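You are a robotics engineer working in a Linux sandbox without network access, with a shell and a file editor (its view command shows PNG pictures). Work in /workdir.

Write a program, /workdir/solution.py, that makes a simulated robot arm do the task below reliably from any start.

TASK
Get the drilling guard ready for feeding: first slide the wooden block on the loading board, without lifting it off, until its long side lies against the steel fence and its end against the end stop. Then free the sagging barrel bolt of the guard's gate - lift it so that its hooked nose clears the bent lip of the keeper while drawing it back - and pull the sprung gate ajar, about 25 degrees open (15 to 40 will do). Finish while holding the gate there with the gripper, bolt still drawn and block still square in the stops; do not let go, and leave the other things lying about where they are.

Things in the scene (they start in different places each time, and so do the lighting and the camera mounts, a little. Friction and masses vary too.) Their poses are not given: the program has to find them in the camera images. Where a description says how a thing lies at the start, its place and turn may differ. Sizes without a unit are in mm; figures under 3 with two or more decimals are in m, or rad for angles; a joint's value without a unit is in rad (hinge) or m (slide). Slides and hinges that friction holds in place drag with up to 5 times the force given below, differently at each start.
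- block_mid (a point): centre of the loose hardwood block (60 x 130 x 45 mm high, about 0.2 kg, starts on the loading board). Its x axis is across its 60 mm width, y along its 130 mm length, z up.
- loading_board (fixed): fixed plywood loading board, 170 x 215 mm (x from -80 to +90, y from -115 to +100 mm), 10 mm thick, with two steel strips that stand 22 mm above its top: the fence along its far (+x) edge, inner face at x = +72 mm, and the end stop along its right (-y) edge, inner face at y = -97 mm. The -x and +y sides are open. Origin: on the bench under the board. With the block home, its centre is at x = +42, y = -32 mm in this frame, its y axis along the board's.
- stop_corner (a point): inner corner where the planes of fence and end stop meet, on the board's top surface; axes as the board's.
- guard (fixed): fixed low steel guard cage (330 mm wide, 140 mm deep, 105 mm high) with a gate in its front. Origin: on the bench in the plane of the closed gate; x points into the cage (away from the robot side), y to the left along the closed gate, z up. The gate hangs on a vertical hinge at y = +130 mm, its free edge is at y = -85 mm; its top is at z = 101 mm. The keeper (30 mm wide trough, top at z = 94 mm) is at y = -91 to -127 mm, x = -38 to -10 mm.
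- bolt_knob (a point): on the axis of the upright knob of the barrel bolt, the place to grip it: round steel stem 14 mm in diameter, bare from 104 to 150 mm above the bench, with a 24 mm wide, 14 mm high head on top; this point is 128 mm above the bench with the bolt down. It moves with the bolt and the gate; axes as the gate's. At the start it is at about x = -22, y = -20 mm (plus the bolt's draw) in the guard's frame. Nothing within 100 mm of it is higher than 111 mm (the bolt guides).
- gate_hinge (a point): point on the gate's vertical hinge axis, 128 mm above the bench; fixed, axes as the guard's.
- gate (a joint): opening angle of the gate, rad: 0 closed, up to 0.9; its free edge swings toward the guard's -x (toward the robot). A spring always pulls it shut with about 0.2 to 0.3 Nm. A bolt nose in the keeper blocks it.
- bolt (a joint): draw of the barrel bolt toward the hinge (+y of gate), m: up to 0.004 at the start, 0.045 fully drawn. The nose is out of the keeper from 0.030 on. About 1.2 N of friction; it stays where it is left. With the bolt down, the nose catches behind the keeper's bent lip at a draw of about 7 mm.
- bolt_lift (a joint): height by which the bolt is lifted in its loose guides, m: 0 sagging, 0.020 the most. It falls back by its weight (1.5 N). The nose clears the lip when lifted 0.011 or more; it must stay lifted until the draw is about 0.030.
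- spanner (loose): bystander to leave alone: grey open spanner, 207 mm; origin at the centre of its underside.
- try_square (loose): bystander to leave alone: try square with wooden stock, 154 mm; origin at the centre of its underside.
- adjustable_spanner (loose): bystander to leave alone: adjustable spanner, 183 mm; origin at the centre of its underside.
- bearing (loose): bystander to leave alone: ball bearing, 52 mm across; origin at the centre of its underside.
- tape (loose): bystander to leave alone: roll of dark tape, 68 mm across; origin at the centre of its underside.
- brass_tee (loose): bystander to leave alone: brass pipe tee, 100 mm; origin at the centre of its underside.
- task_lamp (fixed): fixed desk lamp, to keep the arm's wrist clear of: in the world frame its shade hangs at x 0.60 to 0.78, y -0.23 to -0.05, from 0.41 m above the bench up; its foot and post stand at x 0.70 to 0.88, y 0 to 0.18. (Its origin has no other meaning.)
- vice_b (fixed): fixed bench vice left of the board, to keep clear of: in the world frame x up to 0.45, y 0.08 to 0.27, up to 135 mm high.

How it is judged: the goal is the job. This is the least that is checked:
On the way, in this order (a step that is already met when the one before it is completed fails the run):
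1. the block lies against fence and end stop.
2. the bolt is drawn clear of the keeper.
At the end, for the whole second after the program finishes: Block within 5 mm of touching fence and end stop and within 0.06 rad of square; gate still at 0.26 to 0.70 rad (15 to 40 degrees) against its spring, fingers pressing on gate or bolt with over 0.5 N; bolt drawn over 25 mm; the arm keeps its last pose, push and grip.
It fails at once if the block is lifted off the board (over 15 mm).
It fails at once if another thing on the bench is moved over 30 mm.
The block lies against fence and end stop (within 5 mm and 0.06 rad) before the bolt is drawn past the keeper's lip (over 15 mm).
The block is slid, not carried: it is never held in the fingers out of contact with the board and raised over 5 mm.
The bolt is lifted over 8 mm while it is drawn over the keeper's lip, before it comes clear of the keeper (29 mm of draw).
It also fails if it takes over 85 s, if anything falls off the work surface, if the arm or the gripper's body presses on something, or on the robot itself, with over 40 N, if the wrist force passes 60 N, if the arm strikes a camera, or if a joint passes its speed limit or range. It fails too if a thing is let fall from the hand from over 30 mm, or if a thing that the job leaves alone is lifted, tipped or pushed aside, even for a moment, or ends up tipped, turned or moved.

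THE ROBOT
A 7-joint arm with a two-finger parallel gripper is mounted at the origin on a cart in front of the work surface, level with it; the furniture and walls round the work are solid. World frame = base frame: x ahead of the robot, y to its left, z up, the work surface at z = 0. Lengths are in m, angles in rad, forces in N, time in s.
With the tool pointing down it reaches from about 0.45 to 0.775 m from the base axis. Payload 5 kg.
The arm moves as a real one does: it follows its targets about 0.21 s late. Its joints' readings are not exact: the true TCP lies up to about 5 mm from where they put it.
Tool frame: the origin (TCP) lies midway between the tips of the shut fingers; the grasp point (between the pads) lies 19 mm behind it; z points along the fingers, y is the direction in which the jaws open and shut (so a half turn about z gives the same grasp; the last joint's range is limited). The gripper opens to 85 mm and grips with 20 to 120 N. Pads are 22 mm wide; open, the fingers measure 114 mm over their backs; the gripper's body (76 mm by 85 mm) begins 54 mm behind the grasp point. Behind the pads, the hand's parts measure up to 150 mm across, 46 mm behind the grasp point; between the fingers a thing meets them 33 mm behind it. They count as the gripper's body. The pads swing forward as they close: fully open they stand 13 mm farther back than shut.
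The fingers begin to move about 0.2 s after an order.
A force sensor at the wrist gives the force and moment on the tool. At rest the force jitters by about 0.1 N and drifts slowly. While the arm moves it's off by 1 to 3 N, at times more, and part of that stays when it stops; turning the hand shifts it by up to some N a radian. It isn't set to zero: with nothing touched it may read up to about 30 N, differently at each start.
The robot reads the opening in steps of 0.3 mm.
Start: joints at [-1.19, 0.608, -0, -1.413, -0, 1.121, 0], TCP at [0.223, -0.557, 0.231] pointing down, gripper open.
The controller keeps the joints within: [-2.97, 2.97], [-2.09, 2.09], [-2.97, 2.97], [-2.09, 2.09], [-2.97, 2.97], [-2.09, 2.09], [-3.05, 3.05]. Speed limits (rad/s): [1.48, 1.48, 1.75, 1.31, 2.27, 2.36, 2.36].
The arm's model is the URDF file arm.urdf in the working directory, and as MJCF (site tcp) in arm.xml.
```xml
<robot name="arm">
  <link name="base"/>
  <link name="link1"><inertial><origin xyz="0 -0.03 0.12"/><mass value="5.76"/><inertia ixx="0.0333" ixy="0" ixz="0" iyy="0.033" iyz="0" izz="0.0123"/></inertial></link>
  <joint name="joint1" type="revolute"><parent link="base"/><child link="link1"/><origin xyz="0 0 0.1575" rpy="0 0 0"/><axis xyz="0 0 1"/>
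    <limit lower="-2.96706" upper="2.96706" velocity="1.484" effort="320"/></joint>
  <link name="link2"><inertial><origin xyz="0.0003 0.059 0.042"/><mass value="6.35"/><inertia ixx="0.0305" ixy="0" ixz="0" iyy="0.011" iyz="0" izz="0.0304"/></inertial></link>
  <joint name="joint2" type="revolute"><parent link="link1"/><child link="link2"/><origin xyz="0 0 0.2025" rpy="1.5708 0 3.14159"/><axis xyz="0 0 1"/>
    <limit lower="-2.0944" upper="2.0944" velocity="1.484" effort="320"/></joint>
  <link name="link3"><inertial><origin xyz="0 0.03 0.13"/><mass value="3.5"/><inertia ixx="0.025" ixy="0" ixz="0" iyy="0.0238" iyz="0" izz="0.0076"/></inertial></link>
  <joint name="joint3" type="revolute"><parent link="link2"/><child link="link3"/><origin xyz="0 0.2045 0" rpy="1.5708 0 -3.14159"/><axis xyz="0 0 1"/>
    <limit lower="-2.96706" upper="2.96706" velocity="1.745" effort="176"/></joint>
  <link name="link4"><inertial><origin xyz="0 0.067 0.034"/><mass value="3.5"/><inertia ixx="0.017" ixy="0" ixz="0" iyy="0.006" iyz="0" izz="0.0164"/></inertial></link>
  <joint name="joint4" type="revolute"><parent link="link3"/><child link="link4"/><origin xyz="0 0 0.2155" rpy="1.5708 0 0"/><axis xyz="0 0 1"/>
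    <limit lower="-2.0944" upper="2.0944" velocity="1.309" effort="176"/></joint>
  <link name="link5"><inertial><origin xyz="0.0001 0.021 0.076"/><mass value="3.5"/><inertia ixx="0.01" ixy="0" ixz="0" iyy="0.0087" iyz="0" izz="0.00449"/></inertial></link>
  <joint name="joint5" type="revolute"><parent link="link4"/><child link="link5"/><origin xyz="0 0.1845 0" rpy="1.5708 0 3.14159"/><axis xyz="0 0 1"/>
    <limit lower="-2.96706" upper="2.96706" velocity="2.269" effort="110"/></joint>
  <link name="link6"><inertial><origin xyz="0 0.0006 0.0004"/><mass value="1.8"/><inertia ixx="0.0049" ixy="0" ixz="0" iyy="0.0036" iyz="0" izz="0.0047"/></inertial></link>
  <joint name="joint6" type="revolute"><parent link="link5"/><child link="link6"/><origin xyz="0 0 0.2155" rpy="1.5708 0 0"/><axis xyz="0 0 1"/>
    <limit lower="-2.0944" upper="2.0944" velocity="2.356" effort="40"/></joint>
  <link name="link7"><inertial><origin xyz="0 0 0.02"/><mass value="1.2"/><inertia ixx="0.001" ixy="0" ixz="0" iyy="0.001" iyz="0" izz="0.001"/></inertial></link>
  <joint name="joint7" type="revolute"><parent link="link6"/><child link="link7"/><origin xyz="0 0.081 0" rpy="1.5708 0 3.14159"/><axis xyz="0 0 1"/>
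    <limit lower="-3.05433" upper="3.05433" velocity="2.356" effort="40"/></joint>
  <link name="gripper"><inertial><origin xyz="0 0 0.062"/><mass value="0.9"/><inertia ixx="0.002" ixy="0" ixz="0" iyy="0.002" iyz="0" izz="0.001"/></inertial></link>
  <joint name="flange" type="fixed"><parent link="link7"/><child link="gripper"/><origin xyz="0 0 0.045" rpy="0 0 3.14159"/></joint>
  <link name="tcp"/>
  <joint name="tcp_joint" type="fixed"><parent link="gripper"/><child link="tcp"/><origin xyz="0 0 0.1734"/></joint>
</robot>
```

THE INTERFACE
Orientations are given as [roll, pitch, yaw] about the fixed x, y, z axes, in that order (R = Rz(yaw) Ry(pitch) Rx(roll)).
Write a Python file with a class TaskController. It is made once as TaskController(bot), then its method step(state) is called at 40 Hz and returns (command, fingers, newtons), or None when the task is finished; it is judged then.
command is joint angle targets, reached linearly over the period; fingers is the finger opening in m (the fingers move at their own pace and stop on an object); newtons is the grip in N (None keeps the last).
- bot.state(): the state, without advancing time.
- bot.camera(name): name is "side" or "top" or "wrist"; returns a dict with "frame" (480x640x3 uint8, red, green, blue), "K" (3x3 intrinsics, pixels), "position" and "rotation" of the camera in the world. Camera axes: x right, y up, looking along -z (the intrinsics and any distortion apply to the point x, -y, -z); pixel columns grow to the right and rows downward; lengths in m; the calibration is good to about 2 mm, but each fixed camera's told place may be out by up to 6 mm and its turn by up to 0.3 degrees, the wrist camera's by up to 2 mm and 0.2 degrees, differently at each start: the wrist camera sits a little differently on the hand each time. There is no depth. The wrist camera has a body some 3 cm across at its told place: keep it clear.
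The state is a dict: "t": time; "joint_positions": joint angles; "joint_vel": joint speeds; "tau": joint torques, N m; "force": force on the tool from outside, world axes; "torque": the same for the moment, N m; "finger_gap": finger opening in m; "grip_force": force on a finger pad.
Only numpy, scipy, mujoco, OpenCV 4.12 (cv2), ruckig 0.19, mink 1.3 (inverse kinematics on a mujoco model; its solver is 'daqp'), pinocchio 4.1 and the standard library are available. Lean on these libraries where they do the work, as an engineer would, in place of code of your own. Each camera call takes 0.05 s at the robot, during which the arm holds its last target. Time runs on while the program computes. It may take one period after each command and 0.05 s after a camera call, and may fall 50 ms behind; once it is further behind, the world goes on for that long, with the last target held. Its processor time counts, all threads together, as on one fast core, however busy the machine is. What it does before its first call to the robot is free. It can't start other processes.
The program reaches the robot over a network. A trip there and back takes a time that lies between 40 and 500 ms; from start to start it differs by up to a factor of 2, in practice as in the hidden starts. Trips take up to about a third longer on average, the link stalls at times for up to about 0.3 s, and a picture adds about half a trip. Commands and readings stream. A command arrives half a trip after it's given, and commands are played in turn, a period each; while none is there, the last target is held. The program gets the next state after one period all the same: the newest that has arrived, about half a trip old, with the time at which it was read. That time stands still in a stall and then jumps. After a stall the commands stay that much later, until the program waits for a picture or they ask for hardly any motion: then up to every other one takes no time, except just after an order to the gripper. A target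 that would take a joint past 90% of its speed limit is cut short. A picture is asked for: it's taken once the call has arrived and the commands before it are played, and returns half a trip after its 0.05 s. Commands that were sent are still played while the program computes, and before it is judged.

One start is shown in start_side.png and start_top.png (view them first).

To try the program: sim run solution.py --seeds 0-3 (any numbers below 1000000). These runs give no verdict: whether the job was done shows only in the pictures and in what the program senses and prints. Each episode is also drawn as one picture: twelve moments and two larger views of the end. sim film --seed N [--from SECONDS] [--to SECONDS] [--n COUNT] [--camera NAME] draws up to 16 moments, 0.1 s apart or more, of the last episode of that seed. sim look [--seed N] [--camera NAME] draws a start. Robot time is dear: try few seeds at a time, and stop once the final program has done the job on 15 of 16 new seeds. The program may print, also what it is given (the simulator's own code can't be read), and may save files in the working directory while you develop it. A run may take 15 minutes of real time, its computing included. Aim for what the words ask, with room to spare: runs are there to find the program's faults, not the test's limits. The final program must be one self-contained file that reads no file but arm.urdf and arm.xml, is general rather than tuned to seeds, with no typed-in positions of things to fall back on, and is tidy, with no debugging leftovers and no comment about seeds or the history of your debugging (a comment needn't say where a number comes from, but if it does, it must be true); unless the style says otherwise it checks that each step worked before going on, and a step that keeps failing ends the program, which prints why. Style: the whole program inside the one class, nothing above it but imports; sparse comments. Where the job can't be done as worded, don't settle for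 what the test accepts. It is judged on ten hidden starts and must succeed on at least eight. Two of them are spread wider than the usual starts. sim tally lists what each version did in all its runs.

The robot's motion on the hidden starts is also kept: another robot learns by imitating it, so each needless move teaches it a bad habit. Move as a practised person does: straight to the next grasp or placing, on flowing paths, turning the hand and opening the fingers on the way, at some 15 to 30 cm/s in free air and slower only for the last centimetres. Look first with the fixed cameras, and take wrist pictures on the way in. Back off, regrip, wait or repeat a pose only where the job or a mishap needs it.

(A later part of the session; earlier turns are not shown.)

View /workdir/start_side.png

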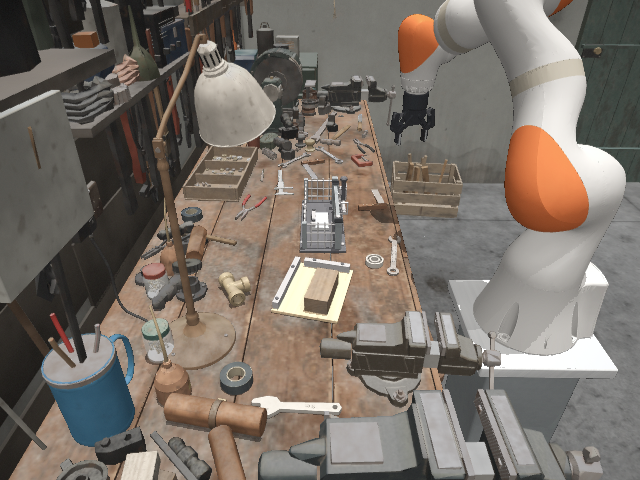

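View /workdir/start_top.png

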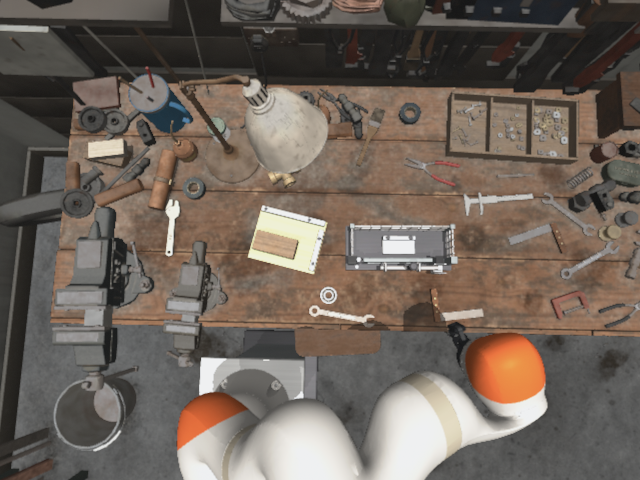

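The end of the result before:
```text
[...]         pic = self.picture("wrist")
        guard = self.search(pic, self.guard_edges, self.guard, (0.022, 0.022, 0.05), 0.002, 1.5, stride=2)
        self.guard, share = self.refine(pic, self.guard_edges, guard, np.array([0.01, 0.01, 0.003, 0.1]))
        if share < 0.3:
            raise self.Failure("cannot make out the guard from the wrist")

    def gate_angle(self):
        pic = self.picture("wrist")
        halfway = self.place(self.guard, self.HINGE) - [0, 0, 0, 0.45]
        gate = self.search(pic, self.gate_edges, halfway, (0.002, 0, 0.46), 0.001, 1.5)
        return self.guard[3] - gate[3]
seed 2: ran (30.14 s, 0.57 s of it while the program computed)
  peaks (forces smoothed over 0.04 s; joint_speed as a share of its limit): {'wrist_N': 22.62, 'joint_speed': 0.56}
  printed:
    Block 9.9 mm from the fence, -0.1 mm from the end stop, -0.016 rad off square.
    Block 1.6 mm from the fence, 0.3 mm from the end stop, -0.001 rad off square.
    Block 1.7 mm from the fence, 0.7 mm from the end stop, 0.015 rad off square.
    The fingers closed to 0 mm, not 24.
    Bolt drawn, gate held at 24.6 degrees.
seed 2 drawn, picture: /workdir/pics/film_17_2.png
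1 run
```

```bash
cd /workdir; cat > dev/inj.txt <<'E'

_B=TaskController
class TaskController(_B):
    n=m=0
    def slide(s,board,grip):
        s.n+=1
        g=super().slide(board,grip)
        if s.n==1:
            for _ in zip(range(27),g): yield
        else: yield from g
        print('felt',s.stops_felt,s.state['t'])
    def free_bolt(s):
        raise s.Failure('test ends')
E
cat solution.py dev/wrap.txt dev/inj.txt > dev_sol.py; sim run dev_sol.py --seeds 2;  python3 dev/lg.py $(ls -t data/r_*|head -1) 6.5 20 4; python3 dev/ov.py $(ls -t data/r_*|head -1)
```

View /workdir/m.png

```text
seed 2: ran (17.62 s, 0.57 s of it while the program computed)
  peaks (forces smoothed over 0.04 s; joint_speed as a share of its limit): {'wrist_N': 22.62, 'joint_speed': 0.44}
  printed:
    felt False 6.275
    Block 9.9 mm from the fence, -0.1 mm from the end stop, -0.016 rad off square.
    felt False 11.35
    Block 1.6 mm from the fence, 0.3 mm from the end stop, -0.001 rad off square.
    felt True 15.4167
    Block 1.7 mm from the fence, 0.7 mm from the end stop, 0.015 rad off square.
    Giving up: test ends
    off -2.7569027821857885e-05 tilt -1.9523392028409932e-43
    data/r_44078_3875.pkl
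    0 pad_edges [ 0.223  -0.557   0.2313 -1.19  ] 1.0
    2 board_edges [ 4.447e-01 -3.960e-02 -3.000e-04 -2.145e-01] 0.91
    2 block_edges [ 4.441e-01 -3.360e-02 -3.000e-04 -4.758e-01] 0.85
    3 stop_edges [ 4.441e-01 -3.990e-02 -3.000e-04 -2.099e-01] 0.97
    3 seated_block_edges [ 0.4689 -0.0779 -0.     -0.2262] 0.84
    4 stop_edges [ 4.442e-01 -4.060e-02 -3.000e-04 -2.136e-01] 0.69
    4 seated_block_edges [ 0.477  -0.0801 -0.     -0.2144] 0.97
    5 stop_edges [ 4.457e-01 -4.060e-02 -3.000e-04 -2.267e-01] 0.79
    5 seated_block_edges [ 4.780e-01 -8.010e-02 -1.000e-04 -2.116e-01] 0.97
seed 2 drawn, picture: /workdir/pics/film_18_2.png
1 run
6.50 cmd   34.6  -25.4   34.3 |   26.1  -17.8   34.4 F  -1.7   1.3   9.2 gap 59.5 grip 19.4 ord 85
6.60 cmd   34.6  -25.4   34.3 |   30.9  -21.9   34.4 F  -2.1   1.1   8.9 gap 59.5 grip 19.5 ord 85
6.95 cmd   34.5  -25.6   34.3 |   34.4  -25.2   34.3 F   0.1  -0.2  -0.1 gap 85.0 grip 0.0 ord 85
7.06 cmd   33.7  -27.6   34.3 |   34.5  -25.3   34.3 F   0.1  -0.2   0.1 gap 85.0 grip 0.0 ord 85
7.16 cmd   32.4  -30.6   34.3 |   34.5  -25.3   34.3 F  -0.2  -0.3   0.0 gap 85.0 grip 0.0 ord 85
7.26 cmd   31.8  -32.2   34.3 |   34.4  -25.7   34.3 F  -0.0  -0.2   0.2 gap 85.0 grip 0.0 ord 85
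7.36 cmd   31.8  -32.3   34.3 |   33.9  -27.0   34.3 F  -0.2   0.2   0.2 gap 85.0 grip 0.0 ord 0
7.45 cmd   31.8  -32.3   34.3 |   33.1  -29.0   34.3 F  -0.0  -0.4  -0.0 gap 85.0 grip 0.0 ord 0
7.55 cmd   31.8  -32.3   34.3 |   32.4  -30.8   34.3 F  -0.0  -0.5   0.1 gap 85.0 grip 0.0 ord 0
7.63 cmd   31.8  -32.3   34.3 |   32.1  -31.6   34.3 F  -0.1  -0.5  -0.1 gap 85.0 grip 0.0 ord 0
7.76 cmd   31.8  -32.3   34.3 |   31.9  -32.1   34.3 F  -0.3  -0.5  -0.3 gap 77.4 grip 0.0 ord 0
7.84 cmd   31.8  -32.3   34.3 |   31.8  -32.2   34.3 F  -0.4  -0.5  -0.2 gap 65.7 grip 0.0 ord 0
7.95 cmd   32.0  -32.3   34.3 |   31.8  -32.3   34.4 F  -1.0   0.3   5.6 gap 59.5 grip 20.7 ord 0
8.06 cmd   34.1  -31.7   34.2 |   31.8  -32.3   34.4 F  -0.9   0.4   5.5 gap 59.5 grip 20.7 ord 0
8.13 cmd   37.5  -30.8   34.1 |   31.8  -32.3   34.4 F  -0.9   0.5   5.4 gap 59.5 grip 20.7 ord 0
8.26 cmd   39.5  -30.2   34.0 |   32.0  -32.2   34.4 F  -3.9  -0.5   9.2 gap 59.5 grip 21.2 ord 0
8.34 cmd   39.7  -30.3   34.0 |   32.9  -32.0   34.3 F  -4.8  -1.6  12.3 gap 59.5 grip 21.5 ord 0
8.45 cmd   40.0  -30.5   34.1 |   35.4  -31.4   34.3 F  -5.2  -2.6  17.3 gap 59.5 grip 22.1 ord 0
8.54 cmd   40.0  -30.8   34.1 |   37.4  -30.9   34.3 F  -6.2  -2.4  20.5 gap 59.5 grip 22.4 ord 0
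8.66 cmd   40.0  -31.0   34.2 |   38.8  -30.6   34.3 F  -7.0  -2.1  21.4 gap 59.5 grip 22.6 ord 0
8.75 cmd   40.0  -31.3   34.3 |   39.3  -30.6   34.3 F  -6.9  -1.0  20.0 gap 59.5 grip 22.4 ord 0
8.86 cmd   40.0  -31.5   34.4 |   39.7  -30.6   34.4 F  -5.7   0.8  16.4 gap 59.5 grip 21.9 ord 0
8.96 cmd   40.0  -31.8   34.4 |   39.9  -30.7   34.4 F  -3.6   2.2  11.6 gap 59.5 grip 21.4 ord 0
9.06 cmd   40.0  -32.0   34.4 |   40.1  -30.9   34.4 F  -0.9   1.9   6.4 gap 59.5 grip 20.8 ord 0
9.15 cmd   40.0  -32.3   34.4 |   40.1  -31.2   34.4 F   0.1   1.2   3.4 gap 59.5 grip 20.7 ord 0
9.25 cmd   40.0  -32.5   34.4 |   40.1  -31.5   34.4 F   0.2   0.9   1.9 gap 59.5 grip 21.1 ord 0
9.36 cmd   40.0  -32.8   34.4 |   40.1  -31.8   34.4 F   0.2   0.6   1.2 gap 59.5 grip 21.3 ord 0
9.46 cmd   40.0  -33.0   34.4 |   40.1  -32.1   34.4 F   0.0   0.8   1.4 gap 59.5 grip 21.3 ord 0
9.56 cmd   40.0  -33.3   34.3 |   40.1  -32.3   34.4 F  -0.0   0.6   1.6 gap 59.5 grip 21.3 ord 0
9.62 cmd   40.0  -33.4   34.3 |   40.1  -32.4   34.4 F  -0.1   0.8   1.9 gap 59.5 grip 21.3 ord 0
9.74 cmd   40.1  -33.6   34.3 |   40.1  -32.7   34.4 F   0.1   1.1   2.7 gap 59.5 grip 21.4 ord 0
9.86 cmd   40.1  -33.8   34.3 |   40.1  -33.0   34.4 F  -0.1   1.3   3.3 gap 59.5 grip 21.5 ord 0
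9.96 cmd   40.1  -34.1   34.3 |   40.1  -33.1   34.4 F  -0.2   1.4   3.9 gap 59.5 grip 21.5 ord 0
10.05 cmd   40.1  -34.3   34.3 |   40.1  -33.3   34.4 F  -0.2   1.6   4.6 gap 59.5 grip 21.6 ord 0
10.16 cmd   40.1  -34.6   34.3 |   40.2  -33.5   34.4 F  -0.2   1.9   4.8 gap 59.5 grip 21.7 ord 0
10.25 cmd   40.1  -34.8   34.3 |   40.2  -33.8   34.4 F  -0.1   1.7   5.1 gap 59.5 grip 21.7 ord 0
10.36 cmd   40.1  -35.1   34.3 |   40.2  -34.0   34.4 F   0.0   1.8   5.5 gap 59.5 grip 21.8 ord 0
10.46 cmd   40.1  -35.3   34.3 |   40.2  -34.3   34.4 F  -0.1   1.9   5.7 gap 59.5 grip 21.8 ord 0
10.56 cmd   40.1  -35.6   34.3 |   40.2  -34.5   34.4 F  -0.0   2.1   5.8 gap 59.5 grip 21.8 ord 0
10.65 cmd   40.1  -35.8   34.3 |   40.2  -34.8   34.4 F   0.0   2.1   5.6 gap 59.5 grip 21.8 ord 0
10.76 cmd   40.1  -36.1   34.3 |   40.2  -35.0   34.4 F  -0.1   2.3   5.6 gap 59.5 grip 21.8 ord 0
10.86 cmd   40.1  -36.3   34.3 |   40.2  -35.3   34.4 F  -0.1   2.1   6.0 gap 59.5 grip 21.8 ord 0
10.95 cmd   40.1  -36.6   34.3 |   40.2  -35.5   34.4 F   0.0   2.0   5.9 gap 59.5 grip 21.8 ord 0
11.05 cmd   40.1  -36.8   34.3 |   40.2  -35.7   34.4 F   0.1   2.0   5.8 gap 59.5 grip 21.8 ord 0
11.16 cmd   40.1  -37.1   34.3 |   40.2  -36.0   34.4 F  -0.0   2.1   5.9 gap 59.5 grip 21.8 ord 0
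11.26 cmd   40.1  -37.3   34.3 |   40.2  -36.3   34.4 F   0.1   2.0   5.8 gap 59.5 grip 21.8 ord 0
11.35 cmd   40.1  -37.5   34.3 |   40.2  -36.5   34.4 F   0.0   1.9   5.9 gap 59.5 grip 21.8 ord 85
11.46 cmd   40.1  -37.5   34.3 |   40.2  -36.8   34.4 F  -0.1   2.0   5.8 gap 59.5 grip 21.8 ord 85
11.56 cmd   40.1  -37.5   34.3 |   40.2  -37.0   34.4 F   0.0   2.0   5.7 gap 59.5 grip 21.8 ord 85
11.66 cmd   40.1  -37.5   34.3 |   40.2  -37.2   34.4 F  -0.1   2.0   5.7 gap 59.5 grip 21.8 ord 85
12.02 cmd   40.1  -37.4   34.3 |   40.1  -37.5   34.3 F   0.1  -0.4  -0.0 gap 85.0 grip 0.0 ord 85
12.11 cmd   40.1  -36.0   34.3 |   40.1  -37.5   34.3 F   0.1  -0.3  -0.0 gap 85.0 grip 0.0 ord 85
12.22 cmd   40.2  -33.6   34.3 |   40.1  -37.5   34.3 F   0.2  -0.4   0.3 gap 85.0 grip 0.0 ord 85
12.32 cmd   40.2  -32.7   34.3 |   40.1  -37.3   34.3 F   0.0  -0.7   0.3 gap 85.0 grip 0.0 ord 85
12.42 cmd   40.2  -32.7   34.3 |   40.1  -36.2   34.3 F   0.0  -0.4   0.2 gap 85.0 grip 0.0 ord 0
12.50 cmd   40.2  -32.7   34.3 |   40.1  -34.9   34.3 F   0.2  -0.8  -0.2 gap 85.0 grip 0.0 ord 0
12.61 cmd   40.2  -32.7   34.3 |   40.2  -33.7   34.3 F   0.0  -0.7  -0.2 gap 85.0 grip 0.0 ord 0
12.72 cmd   40.2  -32.7   34.3 |   40.2  -33.1   34.3 F   0.1  -0.5   0.0 gap 83.6 grip 0.0 ord 0
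12.82 cmd   40.2  -32.7   34.3 |   40.2  -32.9   34.3 F  -0.1  -0.5   0.1 gap 70.5 grip 0.0 ord 0
12.92 cmd   40.2  -32.7   34.3 |   40.2  -32.8   34.4 F  -1.0  -1.1   8.3 gap 59.5 grip 20.5 ord 0
13.01 cmd   40.0  -32.0   34.2 |   40.2  -32.8   34.4 F  -1.3  -1.2   5.8 gap 59.5 grip 20.9 ord 0
13.10 cmd   39.8  -31.1   34.0 |   40.2  -32.8   34.4 F  -1.4  -1.4   5.9 gap 59.5 grip 20.9 ord 0
13.22 cmd   39.9  -31.2   34.0 |   40.2  -32.7   34.4 F  -1.1  -3.5   6.4 gap 59.5 grip 21.0 ord 0
13.31 cmd   40.2  -31.4   34.0 |   40.2  -32.4   34.3 F  -0.1  -3.8   9.0 gap 59.5 grip 21.3 ord 0
13.40 cmd   40.4  -31.7   34.0 |   40.2  -31.9   34.3 F   0.2  -4.8  12.4 gap 59.5 grip 21.6 ord 0
13.52 cmd   40.7  -31.9   34.1 |   40.2  -31.7   34.3 F  -1.1  -5.6  15.1 gap 59.5 grip 22.0 ord 0
13.62 cmd   40.9  -32.2   34.1 |   40.2  -31.7   34.3 F  -3.5  -4.7  18.2 gap 59.5 grip 22.3 ord 0
13.71 cmd   41.0  -32.4   34.2 |   40.3  -31.8   34.3 F  -5.9  -3.0  19.7 gap 59.5 grip 22.5 ord 0
13.82 cmd   41.0  -32.7   34.3 |   40.4  -31.8   34.3 F  -6.5  -0.1  19.1 gap 59.5 grip 22.4 ord 0
13.91 cmd   41.0  -32.9   34.3 |   40.6  -31.9   34.3 F  -5.2   1.7  15.9 gap 59.5 grip 22.0 ord 0
14.02 cmd   41.0  -33.2   34.4 |   40.9  -32.1   34.3 F  -2.8   2.3  11.1 gap 59.5 grip 21.5 ord 0
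14.12 cmd   41.0  -33.4   34.4 |   41.1  -32.3   34.4 F  -0.8   2.2   6.7 gap 59.5 grip 21.0 ord 0
14.21 cmd   41.0  -33.7   34.4 |   41.1  -32.6   34.4 F  -0.2   1.5   4.2 gap 59.5 grip 20.7 ord 0
14.30 cmd   41.0  -33.9   34.4 |   41.1  -32.9   34.4 F   0.2   1.3   2.9 gap 59.5 grip 20.9 ord 0
14.41 cmd   41.0  -34.2   34.3 |   41.1  -33.2   34.4 F   0.2   0.9   2.2 gap 59.5 grip 21.1 ord 0
14.52 cmd   41.0  -34.4   34.3 |   41.1  -33.4   34.4 F   0.0   1.0   1.8 gap 59.5 grip 21.1 ord 0
14.62 cmd   41.0  -34.7   34.3 |   41.1  -33.7   34.4 F  -0.1   1.3   2.4 gap 59.5 grip 21.1 ord 0
14.71 cmd   41.0  -34.9   34.3 |   41.1  -33.9   34.4 F   0.1   1.5   2.7 gap 59.5 grip 21.2 ord 0
14.82 cmd   41.0  -35.2   34.3 |   41.1  -34.1   34.4 F  -0.1   1.4   3.4 gap 59.5 grip 21.3 ord 0
14.91 cmd   41.0  -35.4   34.2 |   41.1  -34.4   34.4 F  -0.2   1.7   4.2 gap 59.5 grip 21.3 ord 0
15.02 cmd   41.0  -35.7   34.2 |   41.1  -34.6   34.4 F  -0.3   1.9   4.7 gap 59.5 grip 21.4 ord 0
15.11 cmd   41.0  -35.9   34.2 |   41.2  -34.8   34.4 F  -0.4   2.2   5.2 gap 59.5 grip 21.5 ord 0
15.20 cmd   41.0  -36.2   34.2 |   41.2  -35.1   34.4 F  -0.2   2.4   5.7 gap 59.5 grip 21.5 ord 0
15.31 cmd   41.0  -36.4   34.2 |   41.2  -35.3   34.4 F  -0.2   2.4   6.2 gap 59.5 grip 21.6 ord 0
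15.42 cmd   41.0  -36.6   34.2 |   41.2  -35.5   34.4 F  -0.3   5.2   6.3 gap 59.5 grip 21.6 ord 85
15.52 cmd   41.0  -36.6   34.2 |   41.2  -35.5   34.4 F  -0.6   8.1   6.7 gap 59.5 grip 21.6 ord 85
15.62 cmd   41.0  -36.6   34.2 |   41.2  -35.6   34.4 F  -1.0  11.3   7.0 gap 59.5 grip 21.7 ord 85
15.71 cmd   41.0  -36.6   34.2 |   41.1  -35.6   34.4 F  -1.0  12.9   7.0 gap 59.5 grip 21.7 ord 85
```

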